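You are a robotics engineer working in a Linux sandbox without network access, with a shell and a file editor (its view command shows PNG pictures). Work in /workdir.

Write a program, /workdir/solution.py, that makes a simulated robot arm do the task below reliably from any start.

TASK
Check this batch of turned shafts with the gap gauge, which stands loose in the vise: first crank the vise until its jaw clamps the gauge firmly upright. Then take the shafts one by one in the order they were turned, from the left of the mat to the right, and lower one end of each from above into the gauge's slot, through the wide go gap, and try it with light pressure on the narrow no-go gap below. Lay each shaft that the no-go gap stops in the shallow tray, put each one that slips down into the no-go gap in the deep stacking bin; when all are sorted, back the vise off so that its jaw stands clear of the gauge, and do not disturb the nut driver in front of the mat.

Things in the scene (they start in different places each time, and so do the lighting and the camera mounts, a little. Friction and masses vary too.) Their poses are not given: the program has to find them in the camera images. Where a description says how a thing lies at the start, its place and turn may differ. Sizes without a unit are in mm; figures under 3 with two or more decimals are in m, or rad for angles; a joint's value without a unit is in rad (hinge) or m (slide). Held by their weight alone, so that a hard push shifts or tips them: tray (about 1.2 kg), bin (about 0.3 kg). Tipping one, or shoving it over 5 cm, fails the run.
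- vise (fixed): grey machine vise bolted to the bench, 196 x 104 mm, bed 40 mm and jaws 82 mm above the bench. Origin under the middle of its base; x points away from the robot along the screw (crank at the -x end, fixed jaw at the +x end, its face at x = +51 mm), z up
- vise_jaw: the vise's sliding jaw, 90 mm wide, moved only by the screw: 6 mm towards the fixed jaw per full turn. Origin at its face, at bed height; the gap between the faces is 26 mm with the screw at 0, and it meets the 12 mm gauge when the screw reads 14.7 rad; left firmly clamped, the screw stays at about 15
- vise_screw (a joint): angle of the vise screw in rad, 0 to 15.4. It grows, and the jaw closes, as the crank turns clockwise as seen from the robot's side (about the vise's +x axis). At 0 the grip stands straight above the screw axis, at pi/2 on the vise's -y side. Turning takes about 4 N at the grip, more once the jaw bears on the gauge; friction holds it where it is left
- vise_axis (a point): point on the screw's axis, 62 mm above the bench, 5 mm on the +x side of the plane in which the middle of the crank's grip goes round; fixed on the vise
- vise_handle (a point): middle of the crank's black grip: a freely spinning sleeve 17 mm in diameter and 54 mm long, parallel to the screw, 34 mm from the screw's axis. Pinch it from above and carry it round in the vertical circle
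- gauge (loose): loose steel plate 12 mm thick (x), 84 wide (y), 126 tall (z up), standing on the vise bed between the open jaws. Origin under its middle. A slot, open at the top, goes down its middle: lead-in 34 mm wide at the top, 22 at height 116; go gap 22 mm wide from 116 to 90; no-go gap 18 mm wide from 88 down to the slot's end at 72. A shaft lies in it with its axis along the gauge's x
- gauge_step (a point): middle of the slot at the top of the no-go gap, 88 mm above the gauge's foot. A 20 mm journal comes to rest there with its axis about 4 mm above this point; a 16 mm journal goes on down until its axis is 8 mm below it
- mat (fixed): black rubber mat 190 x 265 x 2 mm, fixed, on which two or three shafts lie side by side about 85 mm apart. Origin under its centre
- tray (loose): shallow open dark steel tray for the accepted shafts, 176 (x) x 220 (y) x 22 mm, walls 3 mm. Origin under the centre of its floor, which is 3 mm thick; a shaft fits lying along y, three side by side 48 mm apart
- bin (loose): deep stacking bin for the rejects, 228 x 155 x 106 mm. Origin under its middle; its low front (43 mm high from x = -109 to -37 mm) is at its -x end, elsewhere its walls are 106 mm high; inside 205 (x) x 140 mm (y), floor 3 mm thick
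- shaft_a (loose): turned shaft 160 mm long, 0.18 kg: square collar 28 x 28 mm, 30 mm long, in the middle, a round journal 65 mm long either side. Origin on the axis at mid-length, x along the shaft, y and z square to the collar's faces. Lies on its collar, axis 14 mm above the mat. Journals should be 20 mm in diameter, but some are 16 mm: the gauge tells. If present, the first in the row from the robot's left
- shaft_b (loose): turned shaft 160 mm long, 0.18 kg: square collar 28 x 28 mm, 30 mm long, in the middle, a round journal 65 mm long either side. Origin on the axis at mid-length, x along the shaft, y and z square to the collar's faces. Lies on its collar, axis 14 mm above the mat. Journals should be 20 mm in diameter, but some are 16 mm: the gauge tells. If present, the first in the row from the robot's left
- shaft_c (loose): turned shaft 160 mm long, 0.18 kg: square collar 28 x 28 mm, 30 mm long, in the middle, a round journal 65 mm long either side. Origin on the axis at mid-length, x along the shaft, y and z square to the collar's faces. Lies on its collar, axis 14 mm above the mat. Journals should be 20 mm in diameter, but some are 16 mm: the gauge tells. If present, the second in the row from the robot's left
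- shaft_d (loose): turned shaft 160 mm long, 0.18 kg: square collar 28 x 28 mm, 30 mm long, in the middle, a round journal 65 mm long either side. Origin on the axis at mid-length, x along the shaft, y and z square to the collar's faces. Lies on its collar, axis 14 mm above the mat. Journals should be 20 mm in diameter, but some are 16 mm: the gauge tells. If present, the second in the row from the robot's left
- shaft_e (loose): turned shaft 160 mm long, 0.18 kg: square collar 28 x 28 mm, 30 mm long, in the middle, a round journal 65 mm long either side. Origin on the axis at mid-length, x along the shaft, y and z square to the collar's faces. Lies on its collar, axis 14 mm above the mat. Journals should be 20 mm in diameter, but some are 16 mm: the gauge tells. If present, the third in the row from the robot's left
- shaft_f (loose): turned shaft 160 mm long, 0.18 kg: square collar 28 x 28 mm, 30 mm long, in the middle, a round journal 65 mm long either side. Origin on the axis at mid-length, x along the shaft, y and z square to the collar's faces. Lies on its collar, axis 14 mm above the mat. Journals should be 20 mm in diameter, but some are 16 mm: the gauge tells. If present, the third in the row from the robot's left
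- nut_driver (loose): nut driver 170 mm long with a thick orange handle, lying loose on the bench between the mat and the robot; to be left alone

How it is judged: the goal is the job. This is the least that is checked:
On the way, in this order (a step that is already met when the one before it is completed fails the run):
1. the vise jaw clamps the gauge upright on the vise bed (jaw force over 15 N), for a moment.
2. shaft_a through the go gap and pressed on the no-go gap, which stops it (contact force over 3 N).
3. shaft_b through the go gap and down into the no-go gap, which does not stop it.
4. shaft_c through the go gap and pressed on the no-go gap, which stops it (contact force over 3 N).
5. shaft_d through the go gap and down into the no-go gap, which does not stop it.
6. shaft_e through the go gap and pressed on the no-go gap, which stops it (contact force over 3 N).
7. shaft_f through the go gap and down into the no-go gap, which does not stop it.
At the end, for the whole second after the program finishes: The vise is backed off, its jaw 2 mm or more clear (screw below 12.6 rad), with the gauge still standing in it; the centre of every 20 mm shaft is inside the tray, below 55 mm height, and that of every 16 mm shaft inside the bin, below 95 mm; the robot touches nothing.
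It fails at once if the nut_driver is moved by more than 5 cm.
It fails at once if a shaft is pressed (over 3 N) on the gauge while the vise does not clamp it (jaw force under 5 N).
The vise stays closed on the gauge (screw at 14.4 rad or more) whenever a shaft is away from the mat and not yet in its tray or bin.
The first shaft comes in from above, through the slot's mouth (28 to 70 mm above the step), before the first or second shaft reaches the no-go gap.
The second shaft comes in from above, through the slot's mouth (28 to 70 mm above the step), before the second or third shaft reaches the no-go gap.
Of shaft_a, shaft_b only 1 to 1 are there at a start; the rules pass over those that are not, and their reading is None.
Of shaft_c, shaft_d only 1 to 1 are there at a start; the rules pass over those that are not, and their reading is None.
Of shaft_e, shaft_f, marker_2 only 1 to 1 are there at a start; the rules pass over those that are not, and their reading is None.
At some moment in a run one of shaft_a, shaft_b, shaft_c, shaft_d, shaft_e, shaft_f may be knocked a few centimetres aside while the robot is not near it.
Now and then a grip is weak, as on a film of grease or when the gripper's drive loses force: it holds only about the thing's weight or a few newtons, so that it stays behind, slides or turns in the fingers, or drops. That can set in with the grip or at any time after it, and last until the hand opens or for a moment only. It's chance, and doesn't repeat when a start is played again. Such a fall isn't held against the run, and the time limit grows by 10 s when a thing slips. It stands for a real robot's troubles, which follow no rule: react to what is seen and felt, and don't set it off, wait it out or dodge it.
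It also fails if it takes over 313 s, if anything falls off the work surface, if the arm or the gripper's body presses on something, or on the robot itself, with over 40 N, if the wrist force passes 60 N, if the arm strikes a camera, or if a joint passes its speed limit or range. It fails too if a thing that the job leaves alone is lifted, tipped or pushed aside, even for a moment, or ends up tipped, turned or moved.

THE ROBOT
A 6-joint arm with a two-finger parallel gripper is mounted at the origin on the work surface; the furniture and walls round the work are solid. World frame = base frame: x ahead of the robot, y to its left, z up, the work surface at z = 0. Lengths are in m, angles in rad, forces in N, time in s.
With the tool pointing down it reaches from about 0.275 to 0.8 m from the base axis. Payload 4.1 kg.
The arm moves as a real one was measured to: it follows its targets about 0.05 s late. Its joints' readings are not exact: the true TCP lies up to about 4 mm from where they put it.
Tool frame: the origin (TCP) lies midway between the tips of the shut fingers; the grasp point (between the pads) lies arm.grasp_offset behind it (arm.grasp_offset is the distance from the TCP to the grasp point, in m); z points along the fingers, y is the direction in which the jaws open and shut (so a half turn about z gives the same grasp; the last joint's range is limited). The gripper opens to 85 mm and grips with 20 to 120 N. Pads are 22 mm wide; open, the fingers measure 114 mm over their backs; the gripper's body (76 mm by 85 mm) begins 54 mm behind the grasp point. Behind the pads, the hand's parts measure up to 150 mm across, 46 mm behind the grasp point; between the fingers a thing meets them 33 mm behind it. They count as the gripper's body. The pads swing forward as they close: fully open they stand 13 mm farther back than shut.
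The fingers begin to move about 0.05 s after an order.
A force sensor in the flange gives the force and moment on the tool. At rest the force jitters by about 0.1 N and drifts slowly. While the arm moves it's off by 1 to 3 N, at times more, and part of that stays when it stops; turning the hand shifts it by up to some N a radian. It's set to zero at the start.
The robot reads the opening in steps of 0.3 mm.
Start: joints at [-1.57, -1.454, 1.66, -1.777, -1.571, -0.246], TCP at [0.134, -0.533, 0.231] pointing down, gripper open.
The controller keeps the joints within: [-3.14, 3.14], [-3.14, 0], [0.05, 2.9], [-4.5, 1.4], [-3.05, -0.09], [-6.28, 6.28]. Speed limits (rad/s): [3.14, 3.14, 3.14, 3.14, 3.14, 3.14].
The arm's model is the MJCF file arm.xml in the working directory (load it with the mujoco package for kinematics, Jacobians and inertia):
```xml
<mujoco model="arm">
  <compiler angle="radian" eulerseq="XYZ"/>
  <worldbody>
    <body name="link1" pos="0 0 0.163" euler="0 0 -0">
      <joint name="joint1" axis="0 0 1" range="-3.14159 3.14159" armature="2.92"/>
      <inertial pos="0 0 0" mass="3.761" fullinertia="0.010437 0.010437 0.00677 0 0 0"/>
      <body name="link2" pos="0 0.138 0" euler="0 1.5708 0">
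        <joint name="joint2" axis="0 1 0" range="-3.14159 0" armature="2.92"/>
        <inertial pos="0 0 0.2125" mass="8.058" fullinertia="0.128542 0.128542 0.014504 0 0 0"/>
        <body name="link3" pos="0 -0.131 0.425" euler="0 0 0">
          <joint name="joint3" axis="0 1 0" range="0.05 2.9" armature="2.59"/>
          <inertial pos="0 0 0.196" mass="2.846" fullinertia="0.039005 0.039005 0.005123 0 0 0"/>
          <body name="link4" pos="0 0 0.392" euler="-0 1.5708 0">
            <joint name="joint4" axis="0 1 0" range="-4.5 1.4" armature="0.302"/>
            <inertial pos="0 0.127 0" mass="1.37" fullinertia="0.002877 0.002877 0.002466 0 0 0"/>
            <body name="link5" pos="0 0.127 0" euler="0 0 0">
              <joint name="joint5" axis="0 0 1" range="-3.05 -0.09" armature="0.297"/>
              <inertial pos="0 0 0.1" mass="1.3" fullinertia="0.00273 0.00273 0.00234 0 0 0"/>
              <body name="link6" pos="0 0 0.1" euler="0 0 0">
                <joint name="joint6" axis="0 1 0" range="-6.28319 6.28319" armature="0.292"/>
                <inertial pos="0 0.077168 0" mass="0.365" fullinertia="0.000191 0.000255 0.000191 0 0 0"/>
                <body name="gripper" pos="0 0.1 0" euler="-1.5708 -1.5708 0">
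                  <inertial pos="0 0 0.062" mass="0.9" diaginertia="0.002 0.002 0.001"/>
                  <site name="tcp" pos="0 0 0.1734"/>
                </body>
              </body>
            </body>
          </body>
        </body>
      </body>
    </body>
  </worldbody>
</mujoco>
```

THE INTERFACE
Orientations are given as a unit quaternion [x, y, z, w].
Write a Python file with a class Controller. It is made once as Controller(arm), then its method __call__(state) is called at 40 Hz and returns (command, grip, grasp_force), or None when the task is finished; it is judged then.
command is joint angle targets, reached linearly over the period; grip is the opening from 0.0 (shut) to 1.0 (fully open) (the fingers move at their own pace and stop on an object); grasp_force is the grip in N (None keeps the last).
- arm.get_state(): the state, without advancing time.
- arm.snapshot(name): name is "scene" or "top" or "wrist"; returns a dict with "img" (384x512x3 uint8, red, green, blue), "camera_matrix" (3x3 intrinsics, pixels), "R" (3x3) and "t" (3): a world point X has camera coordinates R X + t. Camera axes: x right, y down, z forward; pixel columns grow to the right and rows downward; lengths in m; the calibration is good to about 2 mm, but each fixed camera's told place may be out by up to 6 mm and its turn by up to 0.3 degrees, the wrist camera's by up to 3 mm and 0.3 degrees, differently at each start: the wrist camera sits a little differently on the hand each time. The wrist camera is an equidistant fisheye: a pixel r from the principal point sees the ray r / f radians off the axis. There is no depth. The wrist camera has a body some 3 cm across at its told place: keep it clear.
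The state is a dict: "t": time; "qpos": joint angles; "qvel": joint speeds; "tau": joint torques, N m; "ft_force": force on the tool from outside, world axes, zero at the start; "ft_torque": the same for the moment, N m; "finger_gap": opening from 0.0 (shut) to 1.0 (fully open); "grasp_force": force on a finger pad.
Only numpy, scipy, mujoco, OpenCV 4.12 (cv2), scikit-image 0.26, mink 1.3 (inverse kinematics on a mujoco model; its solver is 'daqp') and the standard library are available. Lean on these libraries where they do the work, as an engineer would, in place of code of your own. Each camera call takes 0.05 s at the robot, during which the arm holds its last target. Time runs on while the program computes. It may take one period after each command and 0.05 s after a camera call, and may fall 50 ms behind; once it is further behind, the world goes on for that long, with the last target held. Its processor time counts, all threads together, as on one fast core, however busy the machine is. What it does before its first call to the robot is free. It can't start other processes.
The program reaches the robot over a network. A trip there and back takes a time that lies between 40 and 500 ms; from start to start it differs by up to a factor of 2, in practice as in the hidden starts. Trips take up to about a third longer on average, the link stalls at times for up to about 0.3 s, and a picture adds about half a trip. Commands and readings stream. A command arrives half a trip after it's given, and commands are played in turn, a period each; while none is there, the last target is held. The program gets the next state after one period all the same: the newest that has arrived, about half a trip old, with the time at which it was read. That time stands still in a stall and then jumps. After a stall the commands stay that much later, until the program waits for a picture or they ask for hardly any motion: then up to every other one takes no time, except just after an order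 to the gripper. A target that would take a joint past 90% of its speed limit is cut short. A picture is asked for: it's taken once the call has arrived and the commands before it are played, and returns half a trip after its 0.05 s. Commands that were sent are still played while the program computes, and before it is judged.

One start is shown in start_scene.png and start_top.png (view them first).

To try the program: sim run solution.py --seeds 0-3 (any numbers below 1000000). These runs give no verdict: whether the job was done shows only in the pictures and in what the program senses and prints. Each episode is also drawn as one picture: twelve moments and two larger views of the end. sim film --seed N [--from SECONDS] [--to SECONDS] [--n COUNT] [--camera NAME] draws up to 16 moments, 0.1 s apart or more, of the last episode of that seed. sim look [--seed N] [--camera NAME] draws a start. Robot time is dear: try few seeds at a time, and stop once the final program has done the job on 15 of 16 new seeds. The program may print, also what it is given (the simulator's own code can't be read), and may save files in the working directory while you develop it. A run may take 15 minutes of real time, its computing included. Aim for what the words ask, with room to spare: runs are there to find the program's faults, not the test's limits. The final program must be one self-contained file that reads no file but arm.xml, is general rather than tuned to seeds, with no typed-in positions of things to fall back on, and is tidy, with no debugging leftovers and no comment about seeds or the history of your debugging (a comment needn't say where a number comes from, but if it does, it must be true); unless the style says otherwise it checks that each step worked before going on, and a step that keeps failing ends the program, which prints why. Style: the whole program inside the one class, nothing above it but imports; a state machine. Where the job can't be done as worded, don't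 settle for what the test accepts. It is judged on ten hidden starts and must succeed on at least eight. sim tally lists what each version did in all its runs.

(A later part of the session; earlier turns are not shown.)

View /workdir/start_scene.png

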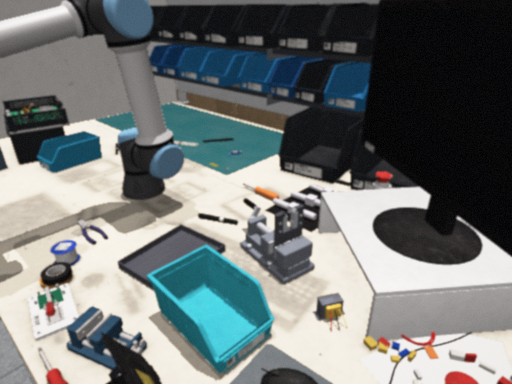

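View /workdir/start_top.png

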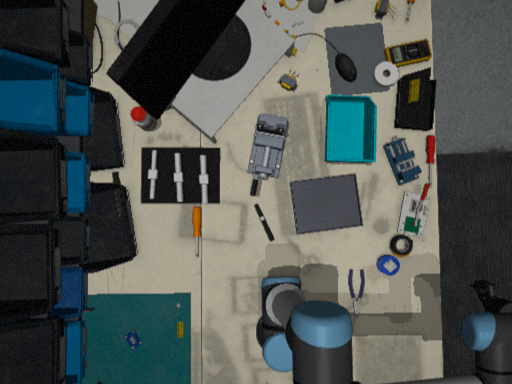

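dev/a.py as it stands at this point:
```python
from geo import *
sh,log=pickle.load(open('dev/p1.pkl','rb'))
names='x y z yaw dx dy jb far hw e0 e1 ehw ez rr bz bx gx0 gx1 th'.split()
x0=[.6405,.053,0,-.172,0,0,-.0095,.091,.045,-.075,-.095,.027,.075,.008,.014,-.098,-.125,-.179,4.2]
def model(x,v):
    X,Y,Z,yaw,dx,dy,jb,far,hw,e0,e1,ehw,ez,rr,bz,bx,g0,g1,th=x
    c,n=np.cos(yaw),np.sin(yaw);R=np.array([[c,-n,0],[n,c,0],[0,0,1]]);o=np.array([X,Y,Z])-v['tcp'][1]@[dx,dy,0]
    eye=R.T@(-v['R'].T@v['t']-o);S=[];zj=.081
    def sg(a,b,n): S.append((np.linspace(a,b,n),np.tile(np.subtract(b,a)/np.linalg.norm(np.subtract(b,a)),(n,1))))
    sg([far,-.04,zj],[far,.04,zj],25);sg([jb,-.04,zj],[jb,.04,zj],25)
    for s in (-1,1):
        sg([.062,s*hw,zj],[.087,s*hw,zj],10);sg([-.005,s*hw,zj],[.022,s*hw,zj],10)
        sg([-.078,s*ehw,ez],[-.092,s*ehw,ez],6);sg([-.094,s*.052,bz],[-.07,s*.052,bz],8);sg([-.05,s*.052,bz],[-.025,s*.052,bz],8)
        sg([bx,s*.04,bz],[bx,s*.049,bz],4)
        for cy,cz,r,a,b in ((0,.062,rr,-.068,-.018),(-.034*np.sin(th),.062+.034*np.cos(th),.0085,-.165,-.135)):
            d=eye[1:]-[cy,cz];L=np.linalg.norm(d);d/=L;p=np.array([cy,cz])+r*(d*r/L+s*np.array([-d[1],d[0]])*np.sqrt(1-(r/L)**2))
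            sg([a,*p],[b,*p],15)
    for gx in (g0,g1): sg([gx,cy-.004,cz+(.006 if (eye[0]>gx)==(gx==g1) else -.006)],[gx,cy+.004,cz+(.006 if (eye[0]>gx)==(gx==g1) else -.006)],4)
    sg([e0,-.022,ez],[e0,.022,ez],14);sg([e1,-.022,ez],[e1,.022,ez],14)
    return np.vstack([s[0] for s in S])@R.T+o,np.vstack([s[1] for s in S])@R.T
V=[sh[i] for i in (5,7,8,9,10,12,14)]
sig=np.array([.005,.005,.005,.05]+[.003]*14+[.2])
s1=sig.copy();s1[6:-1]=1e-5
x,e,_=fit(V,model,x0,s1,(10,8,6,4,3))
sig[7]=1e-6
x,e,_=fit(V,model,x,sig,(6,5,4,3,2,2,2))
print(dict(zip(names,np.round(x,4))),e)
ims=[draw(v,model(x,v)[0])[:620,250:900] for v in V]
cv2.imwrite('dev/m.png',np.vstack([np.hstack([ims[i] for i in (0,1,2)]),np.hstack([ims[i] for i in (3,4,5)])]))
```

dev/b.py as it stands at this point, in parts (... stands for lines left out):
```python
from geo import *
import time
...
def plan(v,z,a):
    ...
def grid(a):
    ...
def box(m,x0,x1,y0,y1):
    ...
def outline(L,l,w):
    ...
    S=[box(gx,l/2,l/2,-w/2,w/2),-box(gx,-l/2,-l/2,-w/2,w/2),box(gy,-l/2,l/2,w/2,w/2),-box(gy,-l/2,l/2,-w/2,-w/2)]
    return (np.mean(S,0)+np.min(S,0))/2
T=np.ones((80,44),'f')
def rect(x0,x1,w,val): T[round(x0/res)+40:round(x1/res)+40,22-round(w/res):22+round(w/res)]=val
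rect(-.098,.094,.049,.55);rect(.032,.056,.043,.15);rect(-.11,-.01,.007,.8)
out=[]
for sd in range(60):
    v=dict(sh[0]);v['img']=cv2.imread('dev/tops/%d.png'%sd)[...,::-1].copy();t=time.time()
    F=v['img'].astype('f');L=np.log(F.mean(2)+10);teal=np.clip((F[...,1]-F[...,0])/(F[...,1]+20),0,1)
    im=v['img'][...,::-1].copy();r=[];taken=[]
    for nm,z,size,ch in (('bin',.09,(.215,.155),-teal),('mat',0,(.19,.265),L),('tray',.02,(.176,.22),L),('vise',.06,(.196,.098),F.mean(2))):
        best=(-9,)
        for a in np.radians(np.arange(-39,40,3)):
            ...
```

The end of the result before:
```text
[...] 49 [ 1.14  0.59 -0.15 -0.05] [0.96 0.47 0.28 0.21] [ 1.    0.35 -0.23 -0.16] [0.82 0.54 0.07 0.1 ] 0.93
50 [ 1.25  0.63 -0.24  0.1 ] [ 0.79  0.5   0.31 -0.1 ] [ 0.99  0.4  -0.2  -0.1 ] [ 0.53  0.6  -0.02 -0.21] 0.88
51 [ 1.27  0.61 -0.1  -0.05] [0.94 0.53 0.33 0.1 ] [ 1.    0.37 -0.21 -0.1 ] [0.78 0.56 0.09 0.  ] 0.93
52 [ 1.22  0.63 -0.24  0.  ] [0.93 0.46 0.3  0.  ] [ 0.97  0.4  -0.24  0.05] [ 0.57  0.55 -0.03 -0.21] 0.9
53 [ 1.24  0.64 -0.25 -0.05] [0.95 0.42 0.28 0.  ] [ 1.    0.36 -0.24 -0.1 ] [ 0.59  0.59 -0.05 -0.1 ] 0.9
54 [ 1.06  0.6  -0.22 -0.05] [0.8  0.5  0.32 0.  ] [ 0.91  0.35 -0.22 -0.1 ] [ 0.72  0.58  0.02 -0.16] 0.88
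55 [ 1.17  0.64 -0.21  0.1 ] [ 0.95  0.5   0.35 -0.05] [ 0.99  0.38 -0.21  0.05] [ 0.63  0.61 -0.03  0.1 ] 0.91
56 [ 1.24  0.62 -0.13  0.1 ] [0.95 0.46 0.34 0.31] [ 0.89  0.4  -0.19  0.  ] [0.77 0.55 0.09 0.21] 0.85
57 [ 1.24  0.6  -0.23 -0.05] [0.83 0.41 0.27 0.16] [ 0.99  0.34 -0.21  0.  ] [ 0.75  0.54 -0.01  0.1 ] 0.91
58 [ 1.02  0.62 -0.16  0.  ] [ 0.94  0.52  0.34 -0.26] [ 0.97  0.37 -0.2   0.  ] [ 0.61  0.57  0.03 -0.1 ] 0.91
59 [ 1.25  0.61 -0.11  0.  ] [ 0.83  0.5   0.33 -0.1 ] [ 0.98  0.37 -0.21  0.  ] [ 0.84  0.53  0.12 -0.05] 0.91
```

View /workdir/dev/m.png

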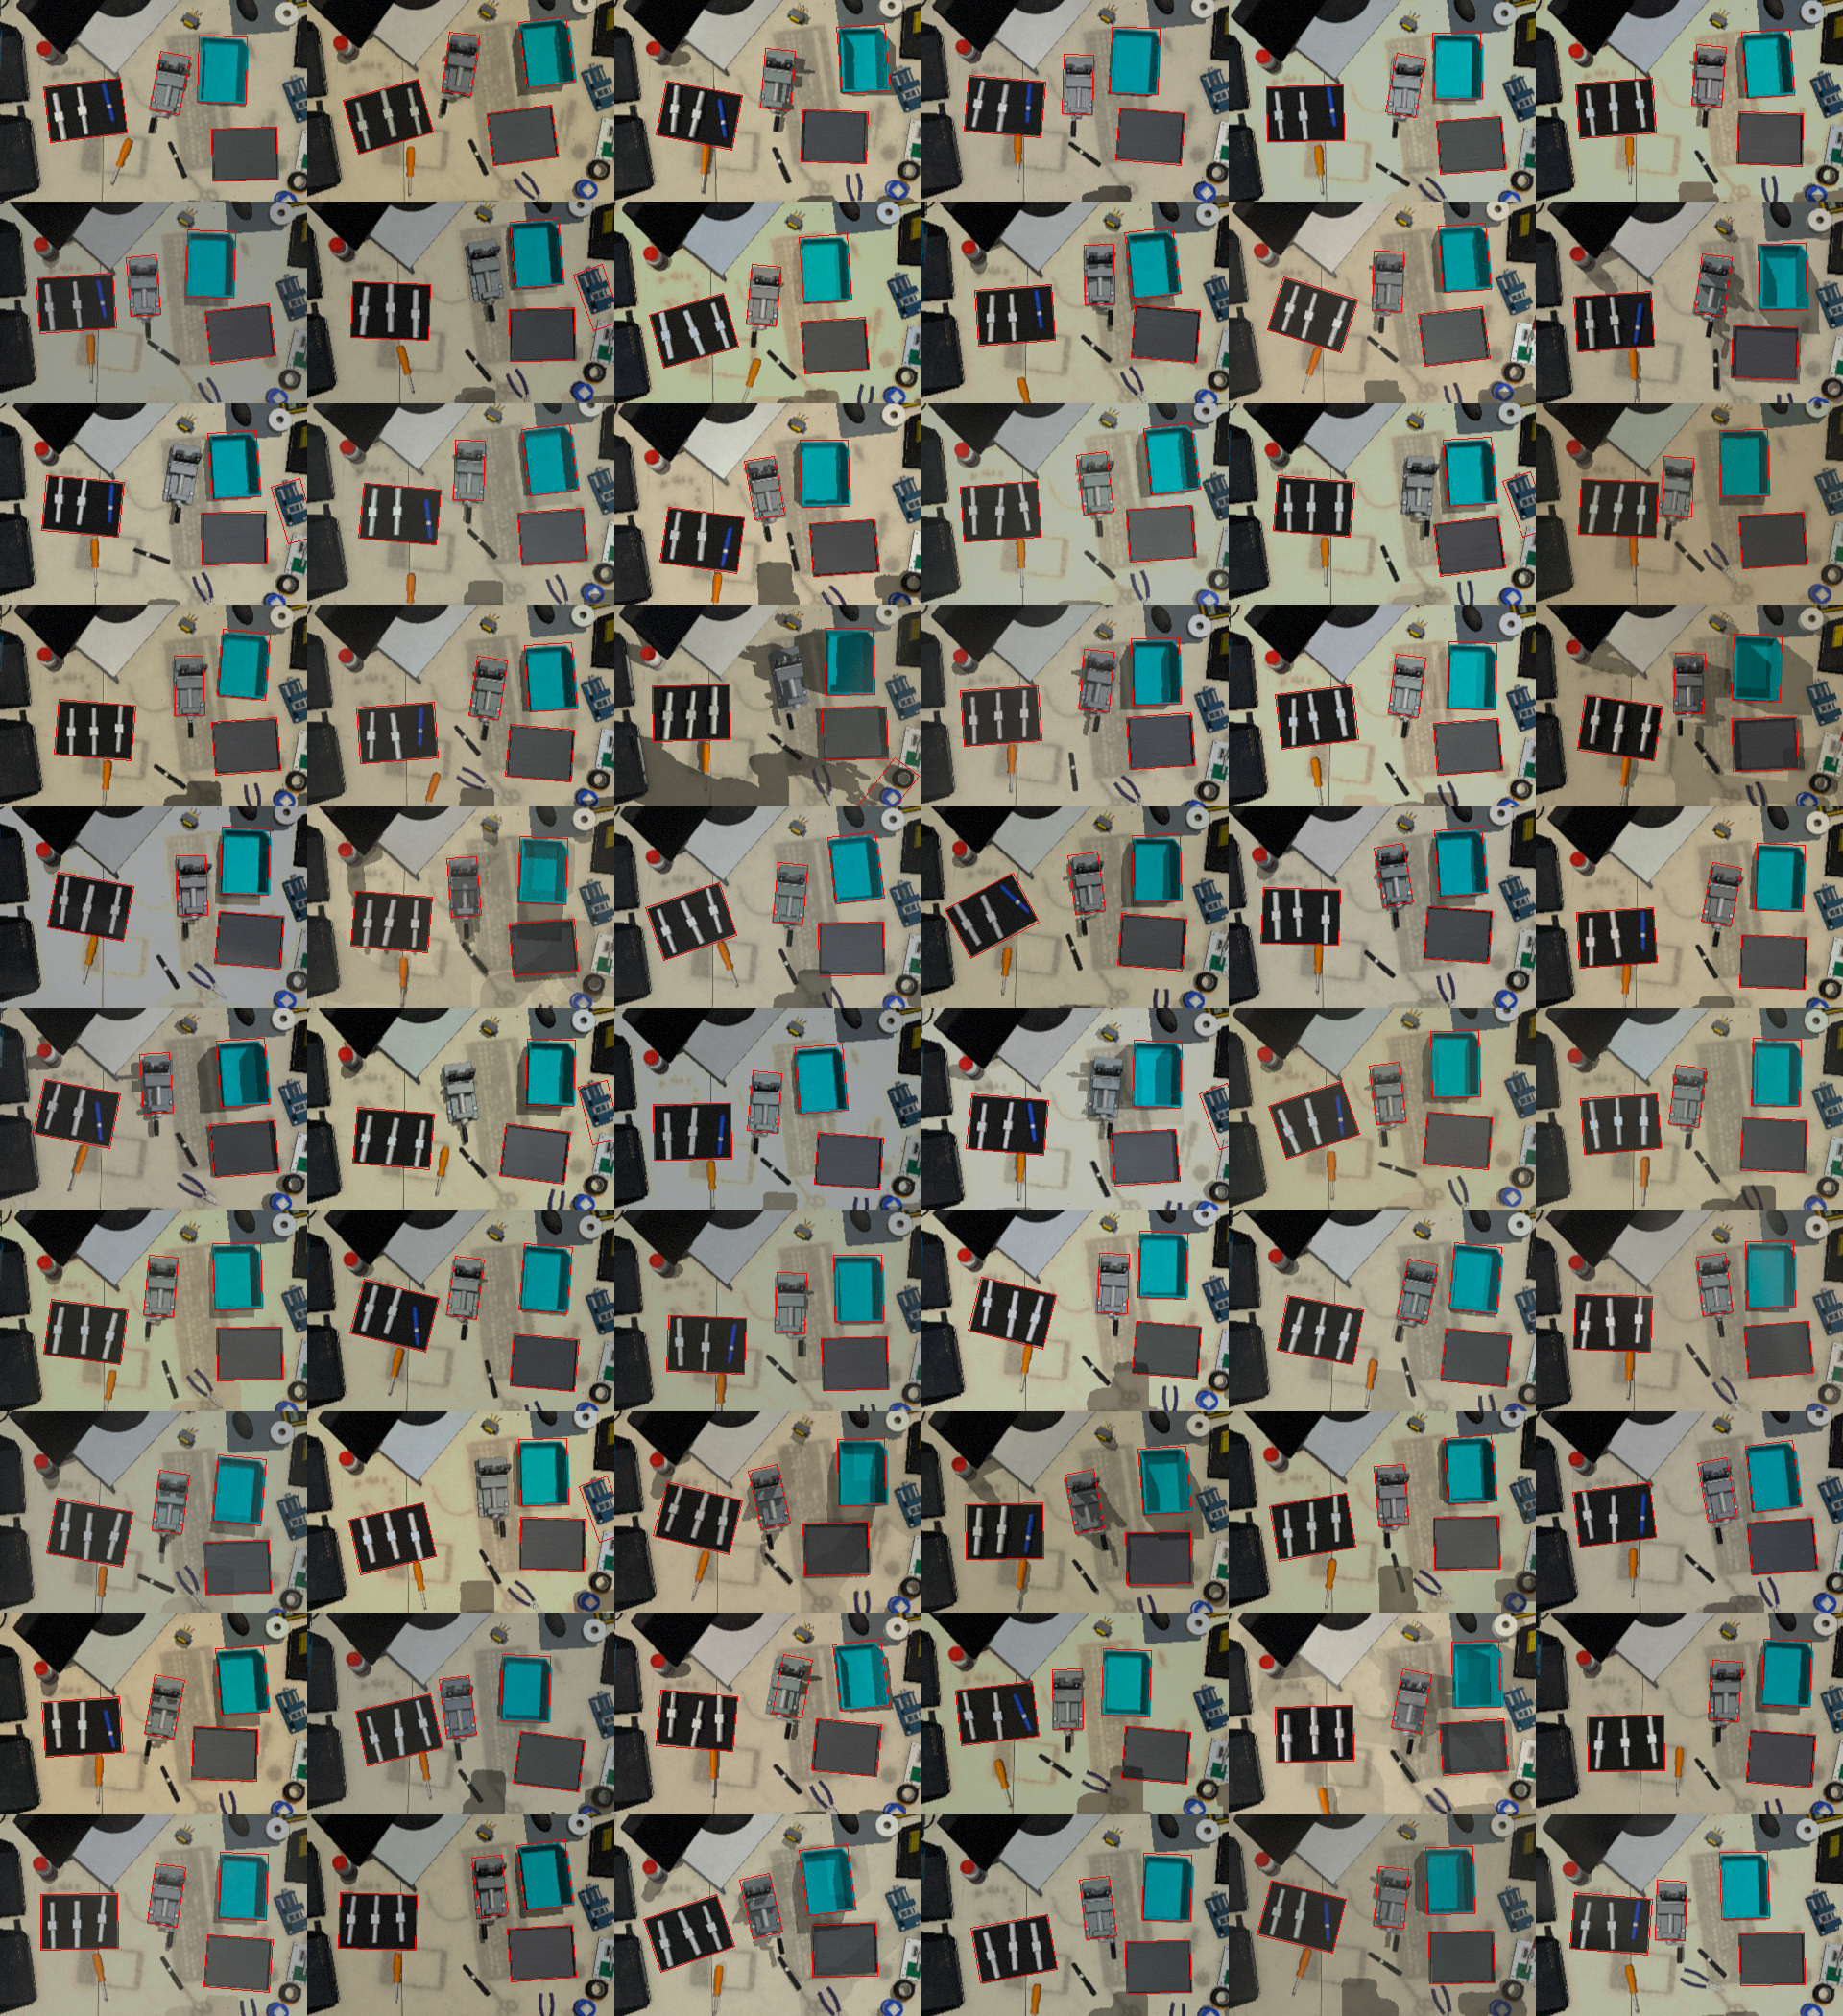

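```bash
cd /workdir; cat > solution.py <<'E'
import cv2
import mink
import mujoco
import numpy as np
from scipy.optimize import least_squares
from scipy.spatial.transform import Rotation


class Controller:
    """Clamps the gap gauge in the vise, tries each shaft in it, sorts them and frees the gauge."""

    DT = 0.025
    UP = np.array([0.0, 0.0, 1.0])
    STROKE = 0.085
    TRAVEL_Z = 0.19

    CRANK_X, CRANK_Z, CRANK_R = -0.149, 0.062, 0.034
    PITCH = 0.006 / (2 * np.pi)
    GAUGE_X, GAUGE_TOP, STEP_Z = 0.045, 0.166, 0.128

    class Fault(Exception):
        """A step did not work."""

    def __init__(self, arm):
        self.arm = arm
        self.model = mujoco.MjModel.from_xml_path('arm.xml')
        self.data = mujoco.MjData(self.model)
        self.ik = mink.Configuration(self.model)
        self.ik_task = mink.FrameTask('tcp', 'site', 1.0, 1.0)
        self.grip, self.grip_force = 1.0, 40.0
        self.camera_shift = np.zeros(3)
        self.machine = None
        self.now = None

    def __call__(self, state):
        self.fresh = self.now is None or state['t'] > self.now['t']
        self.now = state
        self.tcp, self.tool = self.forward(state['qpos'])
        if self.machine is None:
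            self.ik.update(state['qpos'])
            self.goal, self.goal_rot = self.tcp.copy(), self.tool.copy()
            self.machine = self.run()
        try:
            next(self.machine)
        except StopIteration:
            return None
        return self.ik.q.copy(), self.grip, self.grip_force

    def say(self, text):
        print(f"{self.now['t']:6.1f} s  {text}")

    # ------------------------------------------------------------------ motion

    def forward(self, q):
        self.data.qpos[:] = q
        mujoco.mj_kinematics(self.model, self.data)
        return self.data.site_xpos[0].copy(), self.data.site_xmat[0].reshape(3, 3).copy()

    @staticmethod
    def turn(yaw, pitch=0.0):
        """Rotation by yaw about z, then by pitch about the new y."""
        c, s, cp, sp = np.cos(yaw), np.sin(yaw), np.cos(pitch), np.sin(pitch)
        return np.array([[c * cp, -s, c * sp], [s * cp, c, s * sp], [-sp, 0.0, cp]])

    def down(self, yaw, pitch=0.0):
        """Tool pointing down, with its x axis (the camera's side) along yaw."""
        return self.turn(yaw, pitch) * [1, -1, -1]

    def at(self, pose, *point):
        """World position of a point given in the frame pose = (x, y, z, yaw)."""
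        return pose[:3] + self.turn(pose[3]) @ point

    def aim(self, position, rotation=None):
        self.goal = np.array(position, float)
        if rotation is not None:
            self.goal_rot = rotation
        self.ik_task.set_target(mink.SE3.from_rotation_and_translation(
            mink.SO3.from_matrix(self.goal_rot), self.goal))
        for _ in range(2):
            self.ik.integrate_inplace(mink.solve_ik(self.ik, [self.ik_task], 1.0, 'daqp', damping=1e-9), 1.0)

    def wait(self, seconds):
        for _ in range(round(seconds / self.DT)):
            yield

    def move(self, position, rotation=None, speed=0.25):
        start, start_rot = self.goal, self.goal_rot
        path = position - start
        spin = np.zeros(3) if rotation is None else Rotation.from_matrix(rotation @ start_rot.T).as_rotvec()
        length = np.linalg.norm(path)
        seconds = max(length / speed, np.linalg.norm(spin) / 1.1, 2.2 * np.sqrt(length), 0.1)
        for u in np.linspace(0, 1, int(seconds / self.DT) + 2)[1:]:
            u = u * u * (3 - 2 * u)
            self.aim(start + u * path, Rotation.from_rotvec(u * spin).as_matrix() @ start_rot)
            yield

    def settle(self):
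        for _ in range(60):
            yield
            if np.abs(self.now['qpos'] - self.ik.q).max() < 7e-4 and np.abs(self.now['qvel']).max() < 0.02:
                return

    def tare(self):
        yield from self.settle()
        readings = []
        for _ in range(6):
            yield
            readings.append(self.now['ft_force'])
        self.zero = np.mean(readings, axis=0)

    def force(self):
        return self.now['ft_force'] - self.zero

    def gap(self):
        return self.now['finger_gap'] * self.STROKE

    def fingers(self, width, force=None):
        """Orders an opening and waits until the fingers have reached it or stopped."""
        self.grip = width / self.STROKE
        self.grip_force = force or self.grip_force
        start, last, still = self.gap(), self.gap(), 0
        for tick in range(120):
            yield
            if self.fresh:
                still = still + 1 if abs(self.gap() - last) < 1e-4 else 0
                last = self.gap()
            if abs(last - width) < 0.001 or (still >= 6 and (abs(last - start) > 0.001 or tick > 40)):
                return

    def feel(self, position, speed, limit):
        """Creeps to position; stops and returns True once the force passes limit."""
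        for _ in range(int((3 * np.linalg.norm(position - self.goal) / speed + 3) / self.DT)):
            if np.linalg.norm(self.force()) > limit:
                self.aim(self.tcp)
                yield
                return True
            if np.linalg.norm(position - self.tcp) < 5e-4:
                return False
            rest = position - self.goal
            if np.linalg.norm(self.goal - self.tcp) < 0.3 * speed:
                self.aim(self.goal + rest * min(1.0, speed * self.DT / (np.linalg.norm(rest) + 1e-9)))
            yield
        return True

    # ------------------------------------------------------------------ vision

    def look(self, camera='wrist'):
        yield from self.settle()
        view = dict(self.arm.snapshot(camera), fisheye=camera == 'wrist', tcp=self.tcp, tool=self.tool)
        yield
        return self.prepare(view)

    def prepare(self, view):
        view['grey'] = view['img'].astype(np.float32).mean(axis=2)
        view['log'] = np.log(cv2.GaussianBlur(view['grey'], (0, 0), 0.7) + 25)
        view['eye'] = -view['R'].T @ view['t']
        if view['fisheye']:
            view['eye'] += view['tool'] @ self.camera_shift
        return view

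    def look_from(self, position, rotation=None):
        yield from self.move(position, rotation)
        return (yield from self.look())

    @staticmethod
    def project(view, points):
        ray = (points - view['eye']) @ view['R'].T
        if view['fisheye']:
            off = np.hypot(ray[..., 0], ray[..., 1]) + 1e-12
            scale = np.arctan2(off, ray[..., 2]) / off
        else:
            scale = 1 / ray[..., 2]
        matrix = view['camera_matrix']
        return ray[..., :2] * scale[..., None] * matrix[0, 0] + matrix[:2, 2]

    @staticmethod
    def sample(image, pixels):
        flat = pixels.reshape(-1, pixels.shape[-2], 2).astype(np.float32)
        values = cv2.remap(image, flat, None, cv2.INTER_LINEAR, borderMode=cv2.BORDER_REPLICATE)
        return values.reshape(pixels.shape[:-1] + image.shape[2:])

    def normals(self, view, points, tangents):
        pixels = self.project(view, points)
        along = self.project(view, points + 1e-4 * tangents) - pixels
        return pixels, along[..., ::-1] * [1, -1] / np.linalg.norm(along, axis=-1, keepdims=True)

    @staticmethod
    def lines(*segments):
        """Points and tangents along segments given as (start, end, count)."""
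        points, tangents = [], []
        for start, end, count in segments:
            span = np.subtract(end, start)
            points.append(start + np.arange(count)[:, None] / (count - 1) * span)
            tangents.append(np.repeat(span[None] / np.linalg.norm(span), count, axis=0))
        return np.vstack(points), np.vstack(tangents)

    @staticmethod
    def flanks(eye, centre, radius, spans):
        """Outline, as seen from eye, of a cylinder along x through centre = (y, z)."""
        sight = eye[1:] - centre
        near = radius / np.linalg.norm(sight)
        sight = sight / np.linalg.norm(sight)
        segments = []
        for side in (-1, 1):
            y, z = centre + radius * (near * sight + side * np.sqrt(1 - near ** 2) * sight[::-1] * [-1, 1])
            segments += [((a, y, z), (b, y, z), count) for a, b, count in spans]
        return segments

    def edge_strength(self, view, points, tangents, width):
        """0 to 1 for each point: how clearly the picture has an edge there, within width pixels."""
        pixels, across = self.normals(view, points, tangents)
        step = self.sample(view['log'], pixels + width * across) - self.sample(view['log'], pixels - width * across)
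        return np.minimum(np.abs(step) / 0.2, 1.0)

    def fit(self, views, edges, guess, spread, reaches=(5, 3, 2, 2)):
        """Adjusts the parameters of edges(params, view) until they lie on the edges in the views.

        Returns the parameters and the share of the model's points that found an edge.
        """
        guess, spread = np.array(guess, float), np.array(spread, float)
        shift = np.zeros(len(guess))
        for reach in reaches:
            steps = np.arange(-reach - 0.5, reach + 0.51, 0.25)
            offsets = steps[2:-2]
            matches, total = [], 0
            for view in views:
                pixels, across = self.normals(view, *edges(guess + shift * spread, view))
                profile = self.sample(view['log'], pixels[:, None] + steps[:, None] * across[:, None])
                slope = np.abs(profile[:, 4:] - profile[:, :-4])
                best = (slope * np.exp(-0.5 * (offsets / reach) ** 2)).argmax(axis=1)
                seen = ((pixels > 4) & (pixels < (508, 380))).all(axis=1)
                found = seen & (slope[np.arange(len(best)), best] > 0.025) & (best > 0) & (best < len(offsets) - 1)
                matches.append((view, found, across[found], (pixels + offsets[best, None] * across)[found]))
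                total += seen.sum()

            def misfit(u):
                return np.concatenate([
                    ((self.project(view, edges(guess + u * spread, view)[0][found]) - target) * across).sum(axis=1)
                    for view, found, across, target in matches] + [0.5 * u])

            result = least_squares(misfit, shift, loss='cauchy', f_scale=reach / 4, max_nfev=4)
            shift = result.x
        return guess + shift * spread, (np.abs(result.fun[:-len(guess)]) < 1).sum() / max(total, 1)

    def fit_pose(self, views, edges, pose, slack, swing):
        """Searches round pose = (x, y, z, yaw) for edges(eye) given in that frame, then fits it."""
        def placed(pose, view):
            rotation = self.turn(pose[3])
            points, tangents = edges((view['eye'] - pose[:3]) @ rotation)
            return points @ rotation.T + pose[:3], tangents @ rotation.T

        if slack:
            steps = np.arange(-slack, slack + 1e-6, 0.002)
            shifts = np.array([(x, y, 0, 0) for x in steps for y in steps])
            best = (-1, pose)
            for yaw in np.arange(-swing, swing + 1e-6, 0.025):
                points, tangents = placed(pose + (0, 0, 0, yaw), views[0])
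                score = self.edge_strength(views[0], points + shifts[:, None, :3], tangents, 1.5).mean(axis=1)
                if score.max() > best[0]:
                    best = (score.max(), pose + (0, 0, 0, yaw) + shifts[score.argmax()])
            pose = best[1]
        return self.fit(views, placed, pose, (0.003, 0.003, 0.002, 0.03))

    def plan(self, view, image, centre, yaw, half_size, cell):
        """The image laid flat on the level plane through centre; rows run along yaw."""
        u, v = (np.arange(-half, half, cell, dtype=np.float32) for half in half_size)
        axes = self.turn(yaw)
        points = centre + u[:, None, None] * axes[:, 0] + v[None, :, None] * axes[:, 1]
        return self.sample(image, self.project(view, points)), points

    @staticmethod
    def box(image, cell, x0, x1, y0, y1):
        """Mean of a plan over a rectangle placed relative to each of its cells."""
        width, height = max(round((y1 - y0) / cell), 1), max(round((x1 - x0) / cell), 1)
        offset = np.float32([[1, 0, round(y0 / cell) + width // 2], [0, 1, round(x0 / cell) + height // 2]])
        return cv2.warpAffine(cv2.blur(image, (width, height)), offset, image.shape[::-1],
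                              flags=cv2.WARP_INVERSE_MAP | cv2.INTER_NEAREST)

    @staticmethod
    def teal(view):
        red, green = view['img'][..., 0].astype(np.float32), view['img'][..., 1].astype(np.float32)
        return np.clip((green - red) / (green + 20), 0, 1)

    def find_layout(self, top):
        """Rough poses of bin, mat, tray and vise from the top camera, or None."""
        cell, found = 0.003, []

        def dark_rectangle(length, width):
            def score(plan):
                dx, dy = (np.clip(8 * slope, -1, 1) for slope in np.gradient(plan))
                x, y = length / 2, width / 2
                sides = [self.box(dx, cell, x, x, -y, y), -self.box(dx, cell, -x, -x, -y, y),
                         self.box(dy, cell, -x, x, y, y), -self.box(dy, cell, -x, x, -y, -y)]
                return (np.mean(sides, axis=0) + np.min(sides, axis=0)) / 2
            return score

        def teal_block(plan):
            return (2.5 * self.box(plan, cell, -0.107, 0.107, -0.077, 0.077)
                    - 1.5 * self.box(plan, cell, -0.13, 0.13, -0.1, 0.1))

        def vise_pattern(plan):
            pattern = np.zeros((81, 45), np.float32)
            for x0, x1, half, shade in ((-0.098, 0.094, 0.049, -0.5), (0.032, 0.056, 0.043, -1.2),
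                                        (-0.11, -0.01, 0.007, -0.1)):
                rows, columns = slice(40 + round(x0 / cell), 40 + round(x1 / cell)), round(half / cell)
                pattern[rows, 22 - columns:23 + columns] = shade
            plan, pattern = (cv2.GaussianBlur(a, (0, 0), 1) - cv2.GaussianBlur(a, (0, 0), 5) for a in (plan, pattern))
            return cv2.matchTemplate(np.pad(plan, ((40, 40), (22, 22))), pattern, cv2.TM_CCOEFF_NORMED)

        def search(image, height, scorer, least, right=-1.0, left=1.0):
            best = (least, None)
            for yaw in np.radians(np.arange(-39, 40, 3)):
                plan, points = self.plan(top, image, np.array([0.5, 0, height]), yaw, (0.42, 0.6), cell)
                x, y = points[..., 0], points[..., 1]
                allowed = (np.hypot(x, y) > 0.3) & (np.hypot(x, y) < 0.78) & (x > 0.2) & (y > right) & (y < left)
                for pose in found:
                    allowed &= np.hypot(x - pose[0], y - pose[1]) > 0.125
                score = np.where(allowed, scorer(plan), -1)
                peak = np.unravel_index(score.argmax(), score.shape)
                if score[peak] > best[0]:
                    best = (score[peak], np.array([x[peak], y[peak], 0, yaw]))
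            if best[1] is None:
                raise self.Fault('the top camera does not show the whole workplace')
            found.append(best[1])
            self.note('layout', best)

        log = np.log(top['grey'] + 10)
        search(self.teal(top), 0.09, teal_block, 0.4)
        search(log, 0.0, dark_rectangle(0.19, 0.265), 0.4)
        search(log, 0.02, dark_rectangle(0.176, 0.22), 0.4)
        search(log, 0.06, vise_pattern, 0.25, *sorted((found[0][1], found[1][1])))
        return found

    def note(self, *a):
        pass

    def calibrate(self, views):
        """Finds how the wrist camera sits on the hand from the light sides of the open finger pads."""
        mean = self.prepare(dict(views[0], img=np.mean([view['img'] for view in views], axis=0)))
        segments = []
        for side in (-1, 1):
            inner, outer, tip = side * 0.0438, side * 0.0501, -0.013
            segments += [((0.011, y, tip - 0.002), (0.011, y, tip - 0.034), 16) for y in (inner, outer)]
            segments += [((0.011, inner + side * 0.001, tip), (0.011, outer - side * 0.001, tip), 8)]
        points, tangents = self.lines(*segments)

        def pads(shift, view):
            return (points - shift) @ view['tool'].T + view['tcp'], tangents @ view['tool'].T

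        steps = np.arange(-0.005, 0.0051, 0.0005)
        shifts = np.array([(x, y, z) for x in steps for y in steps for z in steps[::2]])
        score = self.edge_strength(mean, *pads(shifts[:, None], mean), 1.0).mean(axis=1)
        shift, share = self.fit([mean], pads, shifts[score.argmax()], [0.002] * 3, (2, 2))
        self.note('camera', shift, share, score.max())
        if share < 0.5:
            raise self.Fault('the finger pads are not where the wrist camera should see them')
        self.camera_shift = self.camera_shift + shift
        for view in views:
            self.prepare(view)

    def vise_edges(self, eye):
        segments = [((0.091, -0.04, 0.081), (0.091, 0.04, 0.081), 24)]
        segments += [((x, -0.022, 0.0773), (x, 0.022, 0.0773), 14) for x in (-0.0755, -0.0946)]
        for s in (-1, 1):
            segments += [((0.062, s * 0.0453, 0.081), (0.087, s * 0.0453, 0.081), 10),
                         ((0.001, s * 0.0453, 0.081), (0.022, s * 0.0453, 0.081), 10),
                         ((-0.078, s * 0.028, 0.0773), (-0.092, s * 0.028, 0.0773), 6),
                         ((-0.094, s * 0.052, 0.0138), (-0.07, s * 0.052, 0.0138), 6),
                         ((-0.05, s * 0.052, 0.0138), (-0.025, s * 0.052, 0.0138), 6),
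                         ((-0.098, s * 0.04, 0.0138), (-0.098, s * 0.049, 0.0138), 4)]
        return self.lines(*segments, *self.flanks(eye, (0, self.CRANK_Z), 0.0078, [(-0.068, -0.02, 14)]))

    def on_vise(self, edges):
        """Turns edges(params, eye) in the vise's frame into a model for fit."""
        rotation = self.turn(self.vise[3])

        def placed(params, view):
            points, tangents = edges(params, (view['eye'] - self.vise[:3]) @ rotation)
            return points @ rotation.T + self.vise[:3], tangents @ rotation.T
        return placed

    def crank_point(self, angle):
        return np.array([-self.CRANK_R * np.sin(angle), self.CRANK_Z + self.CRANK_R * np.cos(angle)])

    def find_screw(self, views):
        """Screw angle: the grip gives it within a turn, the sliding jaw gives the turn."""
        def darkness(angle):
            score = 0
            axis = np.array([self.at(self.vise, x, *self.crank_point(angle)) for x in np.linspace(-0.17, -0.128, 12)])
            for view in views:
                across = np.cross(axis[-1] - axis[0], view['eye'] - axis[0])
                across /= np.linalg.norm(across)
                shade = [self.sample(view['log'], self.project(view, axis + d * across)).mean()
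                         for d in (-0.011, -0.006, 0.006, 0.011)]
                score += min(shade[0] - shade[1], 0.7) + min(shade[3] - shade[2], 0.7)
            return score

        grip = self.on_vise(lambda p, eye: self.lines(
            *self.flanks(eye, self.crank_point(p[0]) + (0, p[1]), 0.0084, [(-0.163, -0.135, 14)])))
        (angle, _), share = self.fit(views, grip, (max(np.arange(0, 2 * np.pi, 0.04), key=darkness), 0), (0.1, 3e-4))
        jaw = self.on_vise(lambda p, eye: self.lines(((p[0], -0.04, 0.081), (p[0], 0.04, 0.081), 30)))
        backs = np.arange(-0.017, 0.002, 0.0004)
        score = [sum(self.edge_strength(view, *jaw([x], view), 0.7).mean() for view in views) for x in backs]
        (back,), jaw_share = self.fit(views, jaw, [backs[np.argmax(score)]], [0.002], (2, 2))
        by_jaw = (back + 0.0147) / self.PITCH
        angle += 2 * np.pi * round((by_jaw - angle) / (2 * np.pi))
        self.note('screw', angle, by_jaw, share, jaw_share)
        if share < 0.5 or abs(angle - by_jaw) > 2.2:
            raise self.Fault('the crank and the jaw cannot be made out')
        return angle

    def shaft_edges(self, shaft, view):
        """Outline of a shaft = (x, y, z, yaw, pitch, journal radius)."""
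        rotation, radius = self.turn(shaft[3], shaft[4]), shaft[5]
        eye = (view['eye'] - shaft[:3]) @ rotation
        segments = self.flanks(eye, np.zeros(2), radius, [(-0.076, -0.024, 14), (0.024, 0.076, 14)])
        sight = radius * eye[1:] / np.linalg.norm(eye[1:])
        across = 0.35 * sight[::-1] * [-1, 1]
        for s in (-1, 1):
            segments += [((s * 0.08, *(0.96 * sight - across)), (s * 0.08, *(0.96 * sight + across)), 6),
                         ((s * 0.015, -0.011, 0.014), (s * 0.015, 0.011, 0.014), 8),
                         ((-0.012, s * 0.014, 0.014), (0.012, s * 0.014, 0.014), 8)]
        points, tangents = self.lines(*segments)
        return points @ rotation.T + shaft[:3], tangents @ rotation.T

    # ------------------------------------------------------------------ states
E
cat > dev/wrap.txt <<'E'


import pickle, time as _time, os
Base = Controller
class Controller(Base):
    def __init__(s, arm):
        Base.__init__(s, arm); s.views=[]; s.log=[]; s.tag=''; s.zero=np.zeros(3); np.set_printoptions(precision=4,suppress=True,linewidth=200); s.notes=[]
    def note(s,*a):
        s.notes.append((s.now['t'],len(s.views),a)); print('%6.1f [%d]'%(s.now['t'],len(s.views)-1),*[round(float(x),4) if isinstance(x,(float,np.floating)) else x for x in a])
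    def look(s,camera='wrist'):
        v=yield from Base.look(s,camera)
        s.views.append(dict({k:v[k] for k in ('img','R','t','camera_matrix','fisheye','tcp','tool')},time=s.now['t'],gap=s.gap(),tag=s.tag)); return v
    def dump(s):
        n=0
        while os.path.exists('/workdir/dev/runs/%s_%d.pkl'%(NAME,n)): n+=1
        f='/workdir/dev/runs/%s_%d.pkl'%(NAME,n); print(f)
        pickle.dump(dict(views=s.views,log=s.log,notes=s.notes,attrs={k:v for k,v in s.__dict__.items() if isinstance(v,(np.ndarray,float,int))}),open(f,'wb'))
    def __call__(s,st):
        try: r=Base.__call__(s,st)
        except Exception:
            import traceback; print(traceback.format_exc()); r=None
        s.log.append((s.tag,st['t'],s.tcp,s.goal,st['ft_force']-s.zero,st['ft_torque'],st['finger_gap'],st['grasp_force']))
        if r is None: s.dump()
        return r
E
mkdir -p dev/runs
cat > dev/e2.txt <<'E'
    def run(self):
        top=yield from self.look('top')
        self.bin,self.mat,self.tray,self.vise=self.find_layout(top)
        yield from self.move(np.array([0.42,-0.3,0.25]),self.down(-0.6))
        views=[]
        for x,y,z in ((-0.05,-0.0,0.22),(-0.12,-0.045,0.2),(-0.12,0.035,0.2)):
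            views.append((yield from self.look_from(self.at(self.vise,x,y,z),self.down(self.vise[3]))))
        self.calibrate(views)
        self.vise,share=self.fit_pose(views,self.vise_edges,self.vise,0.02,0.15); self.note('vise',self.vise,share)
        a=self.find_screw(views)
        rot=self.down(self.vise[3]); ax=self.turn(self.vise[3])
        P=lambda a:self.at(self.vise,-0.151,*self.crank_point(a))-self.UP*0.015
        self.grip=0.04/self.STROKE
        yield from self.move(P(a)+self.UP*0.035,rot)
        yield from self.tare(); self.tag='desc'
        print((yield from self.feel(P(a),0.03,8)))
        yield from self.tare(); self.tag='close'
        yield from self.fingers(0,40); yield from self.wait(.3); self.note(self.gap(),self.force())
        yield from self.look()
        off=np.zeros(3); self.tag='crank'; self.cr=[]; a0=a; w=0
        while a<15.2:
            F=self.force(); d=(self.tcp-off-P(a)); tan=ax@[0,-np.cos(a),-np.sin(a)]
            am=a+np.arcsin(np.clip(d@tan/self.CRANK_R,-1,1)); tan=ax@[0,-np.cos(am),-np.sin(am)]
            Ft=-F@tan; Fr=F+Ft*tan
            if self.fresh: off+=np.clip(Fr,-10,10)*4e-6
            self.cr.append((self.now['t'],a,am,Ft,F@ax@[0,-np.sin(am),np.cos(am)],F@ax[:,0],*(off@ax),self.gap()))
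            if np.linalg.norm(F)>32: break
            w+=np.clip((0.8 if a<14.3 else 0.15)-w,-.03,.03)
            if a-am<0.3*w+0.05: a+=w*self.DT
            self.aim(P(a)+off); yield
        self.cr=np.array(self.cr)
        yield from self.wait(.4); self.tag='open'
        yield from self.fingers(0.04); yield from self.move(self.goal+self.UP*0.05); self.grip=1.0
        views=[]
        for x,y,z in ((-0.12,0.035,0.2),(-0.12,-0.045,0.2),(-0.02,-0.0,0.21)):
            views.append((yield from self.look_from(self.at(self.vise,x,y,z),self.down(self.vise[3]))))
        self.find_screw(views)
        yield from self.look_from(self.at(self.mat,-0.04,0,0.19),self.down(self.mat[3]))
        yield from self.look_from(self.at(self.tray,-0.03,0,0.19),self.down(self.tray[3]))
        yield from self.look_from(self.at(self.bin,-0.03,0,0.22),self.down(self.bin[3]))
E
cat > dev/mk.sh <<'E'
#!/bin/bash
# mk.sh name [extra]
cd /workdir; (cat solution.py dev/wrap.txt; [ -n "$2" ] && cat $2; echo "NAME='$1'") > dev/run_$1.py
E
chmod +x dev/mk.sh
cat > dev/off.py <<'E'
import sys,os,pickle,numpy as np,cv2,time
sys.path.insert(0,'/workdir');os.chdir('/workdir')
from solution import Controller
np.set_printoptions(precision=4,suppress=True,linewidth=200)
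def make():
    c=Controller(None);c.note=lambda *a:print(*a);c.now={'t':0};return c
def load(n):
    d=pickle.load(open('dev/runs/%s.pkl'%n,'rb'));c=make();c.__dict__.update(d['attrs']);return c,[c.prepare(v) for v in d['views']],d
def draw(c,v,Ps=(),sc=2):
    im=cv2.resize(v['img'][...,::-1].astype('u1'),None,fx=sc,fy=sc,interpolation=cv2.INTER_CUBIC)
    for P in Ps:
        for u in c.project(v,P): cv2.circle(im,tuple(int(round(a)) for a in (u+.5)*sc-.5),1,(0,0,255),-1)
    return im
def grid(ims,cols,f='dev/m.png'):
    ims=list(ims)
    while len(ims)%cols: ims.append(ims[0]*0)
    cv2.imwrite(f,np.vstack([np.hstack(ims[i:i+cols]) for i in range(0,len(ims),cols)]))
E
cat > dev/a.py <<'E'
from off import *
sh,log=pickle.load(open('dev/p1.pkl','rb'));c=make()
V=[c.prepare(dict(s,fisheye=s['name']=='wrist',tcp=s.get('tcp')[0],tool=s['tcp'][1])) for s in sh]
t=time.time();L=c.find_layout(V[0]);print(time.time()-t)
W=[V[i] for i in (5,8,9)];c.calibrate(W);print(time.time()-t)
c.vise,s=c.fit_pose(W,c.vise_edges,L[3],.02,.15);print(c.vise,s,time.time()-t)
c.find_screw(W);print(time.time()-t)
c.note=lambda *a: print(a[1],end=' ') if a[1][1][1]>-.1 and a[1][1][1]<.2 else None
for sd in range(60):
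    v=c.prepare(dict(V[0],img=cv2.imread('dev/tops/%d.png'%sd)[...,::-1].copy()));c.find_layout(v);print(sd)
E
python dev/a.py; python -c "import matplotlib"
```

```text
layout (np.float32(1.2269244), array([ 0.6644, -0.215 ,  0.    ,  0.1047]))
layout (np.float32(0.99739516), array([0.4722, 0.3125, 0.    , 0.2618]))
layout (np.float32(0.9981306), array([ 0.3974, -0.1435,  0.    ,  0.1047]))
layout (np.float32(0.6501603), array([ 0.6371,  0.0603,  0.    , -0.1571]))
0.8716731071472168
camera [0.001  0.0018 0.0056] 0.6 0.8386801
0.9732930660247803
[ 0.642   0.0519 -0.0039 -0.1764] 0.8769633507853403 1.1392693519592285
screw 4.517538146455762 4.979637808419674 0.8928571428571429 0.9
1.2219274044036865
(np.float32(0.5649648), array([ 0.5725,  0.0091,  0.    , -0.2094])) 0
(np.float32(0.6516981), array([ 0.6371,  0.0603,  0.    , -0.1571])) 1
(np.float32(0.58875597), array([ 0.587 ,  0.0318,  0.    , -0.1571])) 2
(np.float32(0.65936744), array([ 0.5687,  0.0505,  0.    , -0.0524])) 3
(np.float32(0.5533899), array([ 0.5642, -0.0162,  0.    , -0.1571])) 4
(np.float32(0.6305812), array([ 0.596 , -0.002 ,  0.    , -0.0524])) 5
(np.float32(0.7042128), array([0.572, 0.096, 0.   , 0.   ])) 6
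(np.float32(0.5339298), array([ 0.6246, -0.0197,  0.    ,  0.1571])) 7
(np.float32(0.68589854), array([ 0.538 ,  0.0744,  0.    , -0.1047])) 8
(np.float32(0.5954454), array([ 0.605, -0.018,  0.   ,  0.   ])) 9
(np.float32(0.67264014), array([ 0.5834,  0.0437,  0.    , -0.0524])) 10
(np.float32(0.59368813), array([ 0.5706, -0.0142,  0.    , -0.1571])) 11
(np.float32(0.50057983), array([ 0.6196, -0.0311,  0.    , -0.1571])) 12
(np.float32(0.5849544), array([ 0.625 ,  0.0355,  0.    , -0.0524])) 13
(np.float32(0.62268865), array([0.5677, 0.0715, 0.    , 0.1571])) 14
(np.float32(0.51889795), array([ 0.5821, -0.0064,  0.    ,  0.1047])) 15
(np.float32(0.51773864), array([ 0.5781, -0.0582,  0.    , -0.0524])) 16
(np.float32(0.5544663), array([ 0.5683,  0.0986,  0.    , -0.0524])) 17
(np.float32(0.59577745), array([ 0.5781, -0.0582,  0.    , -0.0524])) 18
(np.float32(0.63823175), array([ 0.5713, -0.0295,  0.    , -0.1571])) 19
(np.float32(0.43160528), array([ 0.5064,  0.1799,  0.    , -0.0524])) 20
(np.float32(0.54017025), array([ 0.5981, -0.0133,  0.    , -0.1047])) 21
(np.float32(0.6526619), array([ 0.5791, -0.0186,  0.    , -0.1571])) 22
(np.float32(0.7149255), array([0.587, 0.066, 0.   , 0.   ])) 23
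(np.float32(0.5586281), array([ 0.584, -0.066,  0.   ,  0.   ])) 24
(np.float32(0.7008989), array([0.581, 0.051, 0.   , 0.   ])) 25
(np.float32(0.69736487), array([ 0.5594, -0.0093,  0.    , -0.1047])) 26
(np.float32(0.5749835), array([0.5945, 0.019 , 0.    , 0.1047])) 27
(np.float32(0.5589619), array([0.6214, 0.0218, 0.    , 0.1047])) 28
(np.float32(0.65482616), array([ 0.5548, -0.0454,  0.    , -0.2094])) 29
(np.float32(0.5856143), array([0.5995, 0.0503, 0.    , 0.0524])) 30
(np.float32(0.50042033), array([0.5719, 0.0619, 0.    , 0.1047])) 31
(np.float32(0.64600134), array([ 0.5369,  0.0732,  0.    , -0.0524])) 32
(np.float32(0.48432258), array([ 0.5894, -0.0396,  0.    , -0.1047])) 33
(np.float32(0.6110256), array([0.5649, 0.043 , 0.    , 0.1047])) 34
(np.float32(0.5695022), array([ 0.5566,  0.07  ,  0.    , -0.1571])) 35
(np.float32(0.6458787), array([ 0.5945,  0.0383,  0.    , -0.1047])) 36
(np.float32(0.6048141), array([ 0.5899,  0.0496,  0.    , -0.1571])) 37
(np.float32(0.6038856), array([ 0.5385, -0.011 ,  0.    , -0.0524])) 38
(np.float32(0.6039927), array([ 0.6019, -0.0624,  0.    , -0.0524])) 39
(np.float32(0.5805483), array([ 0.5782, -0.0504,  0.    , -0.2094])) 40
(np.float32(0.55506736), array([ 0.5986, -0.0198,  0.    ,  0.1047])) 41
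(np.float32(0.57027406), array([ 0.5468,  0.0078,  0.    , -0.1571])) 42
(np.float32(0.50363195), array([ 0.6015, -0.0457,  0.    ,  0.0524])) 43
(np.float32(0.64908826), array([0.5646, 0.0567, 0.    , 0.2094])) 44
(np.float32(0.6067031), array([0.5496, 0.0322, 0.    , 0.1571])) 45
(np.float32(0.573541), array([0.5705, 0.0307, 0.    , 0.0524])) 46
(np.float32(0.6350971), array([ 0.5875, -0.0366,  0.    ,  0.2094])) 47
(np.float32(0.66491914), array([ 0.5378,  0.0274,  0.    , -0.1571])) 48
(np.float32(0.7030572), array([0.5379, 0.0703, 0.    , 0.1047])) 49
(np.float32(0.51025397), array([ 0.6055, -0.0003,  0.    , -0.2618])) 50
(np.float32(0.68754095), array([0.563, 0.087, 0.   , 0.   ])) 51
(np.float32(0.5780569), array([ 0.5543, -0.033 ,  0.    , -0.2094])) 52
(np.float32(0.49825922), array([ 0.5872, -0.0556,  0.    , -0.0524])) 53
(np.float32(0.67662776), array([ 0.5792,  0.0209,  0.    , -0.1571])) 54
(np.float32(0.58471614), array([ 0.6094, -0.0368,  0.    ,  0.1047])) 55
(np.float32(0.68241364), array([0.5467, 0.0835, 0.    , 0.2094])) 56
(np.float32(0.71106863), array([ 0.5374, -0.0112,  0.    ,  0.1047])) 57
(np.float32(0.5520201), array([ 0.5713,  0.0282,  0.    , -0.1571])) 58
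(np.float32(0.73970973), array([ 0.5306,  0.1246,  0.    , -0.0524])) 59
Traceback (most recent call last):
  File "<string>", line 1, in <module>
    import matplotlib
ModuleNotFoundError: No module named 'matplotlib'
```

```bash
cd /workdir; python - <<'E'
s=open('solution.py').read()
s=s.replace("""                for pose in found:
                    allowed &= np.hypot(x - pose[0], y - pose[1]) > 0.125
""","""                for pose, size in zip(found, (self.BIN, self.MAT, self.TRAY)):
                    allowed &= (np.abs((points - pose[:3]) @ self.turn(pose[3]))[..., :2] > size / 2 + 0.04).any(axis=2)
""").replace("""    class Fault""","""    BIN, MAT, TRAY = np.array([0.228, 0.155]), np.array([0.19, 0.265]), np.array([0.176, 0.22])

    class Fault""")
open('solution.py','w').write(s)
E
python dev/a.py | grep ' 20$'; dev/mk.sh e2 dev/e2.txt; sim run dev/run_e2.py --seeds 20-21
```

```text
(np.float32(0.36988708), array([ 0.3182,  0.0044,  0.    , -0.6807])) 20
seed 20: ran (8.77 s, 1.75 s of it while the program computed)
  peaks (forces smoothed over 0.04 s; joint_speed as a share of its limit): {'wrist_N': 5.11, 'joint_speed': 0.29}
  printed:
       0.2 [0] layout (np.float32(1.0120457), array([ 0.6716, -0.2223,  0.    , -0.0524]))
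       0.2 [0] layout (np.float32(0.99467295), array([0.521, 0.309, 0.   , 0.   ]))
       0.2 [0] layout (np.float32(0.73362625), array([ 0.438 , -0.2496,  0.    ,  0.0524]))
       0.2 [0] layout (np.float32(0.39103195), array([ 0.3331, -0.0154,  0.    , -0.6807]))
       7.1 [3] camera [-0.     -0.0003  0.0052] 0.775 0.8482
       7.1 [3] vise [ 0.3487 -0.0255  0.0046 -0.8072] 0.0423
       7.1 [3] screw 9.379 8.6298 0.0119 0.2778
    Traceback (most recent call last):
      File "/workdir/dev/run_e2.py", line 447, in __call__
        try: r=Base.__call__(s,st)
               ~~~~~~~~~~~~~^^^^^^
      File "/workdir/dev/run_e2.py", line 46, in __call__
        next(self.machine)
        ~~~~^^^^^^^^^^^^^^
      File "/workdir/dev/run_e2.py", line 462, in run
        a=self.find_screw(views)
      File "/workdir/dev/run_e2.py", line 411, in find_screw
        raise self.Fault('the crank and the jaw cannot be made out')
    program.Controller.Fault: the crank and the jaw cannot be made out
    
    /workdir/dev/runs/e2_0.pkl
seed 21: ran (36.69 s, 1.84 s of it while the program computed)
  peaks (forces smoothed over 0.04 s; joint_speed as a share of its limit): {'wrist_N': 32.33, 'joint_speed': 0.29}
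  printed:
       0.2 [0] layout (np.float32(1.2112751), array([ 0.6789, -0.2039,  0.    ,  0.0524]))
       0.2 [0] layout (np.float32(0.9921931), array([0.5264, 0.3225, 0.    , 0.1047]))
       0.2 [0] layout (np.float32(0.9774764), array([ 0.4493, -0.237 ,  0.    ,  0.0524]))
       0.2 [0] layout (np.float32(0.4807127), array([ 0.6525, -0.014 ,  0.    , -0.0524]))
       6.8 [3] camera [-0.001  -0.0002  0.0054] 0.6375 0.9561
       6.8 [3] vise [ 0.6462 -0.0247 -0.0032 -0.1564] 0.8103
       6.8 [3] screw 6.7335 6.4893 1.0 0.8111
    False
      10.5 [3] 0.0156 [-0.0105  1.8995  0.3905]
      29.4 [7] screw 14.9475 14.6084 0.9524 0.8333
    /workdir/dev/runs/e2_1.pkl
seed 20 drawn, picture: /workdir/pics/film_4_20.png
seed 21 drawn, picture: /workdir/pics/film_4_21.png
2 run
```

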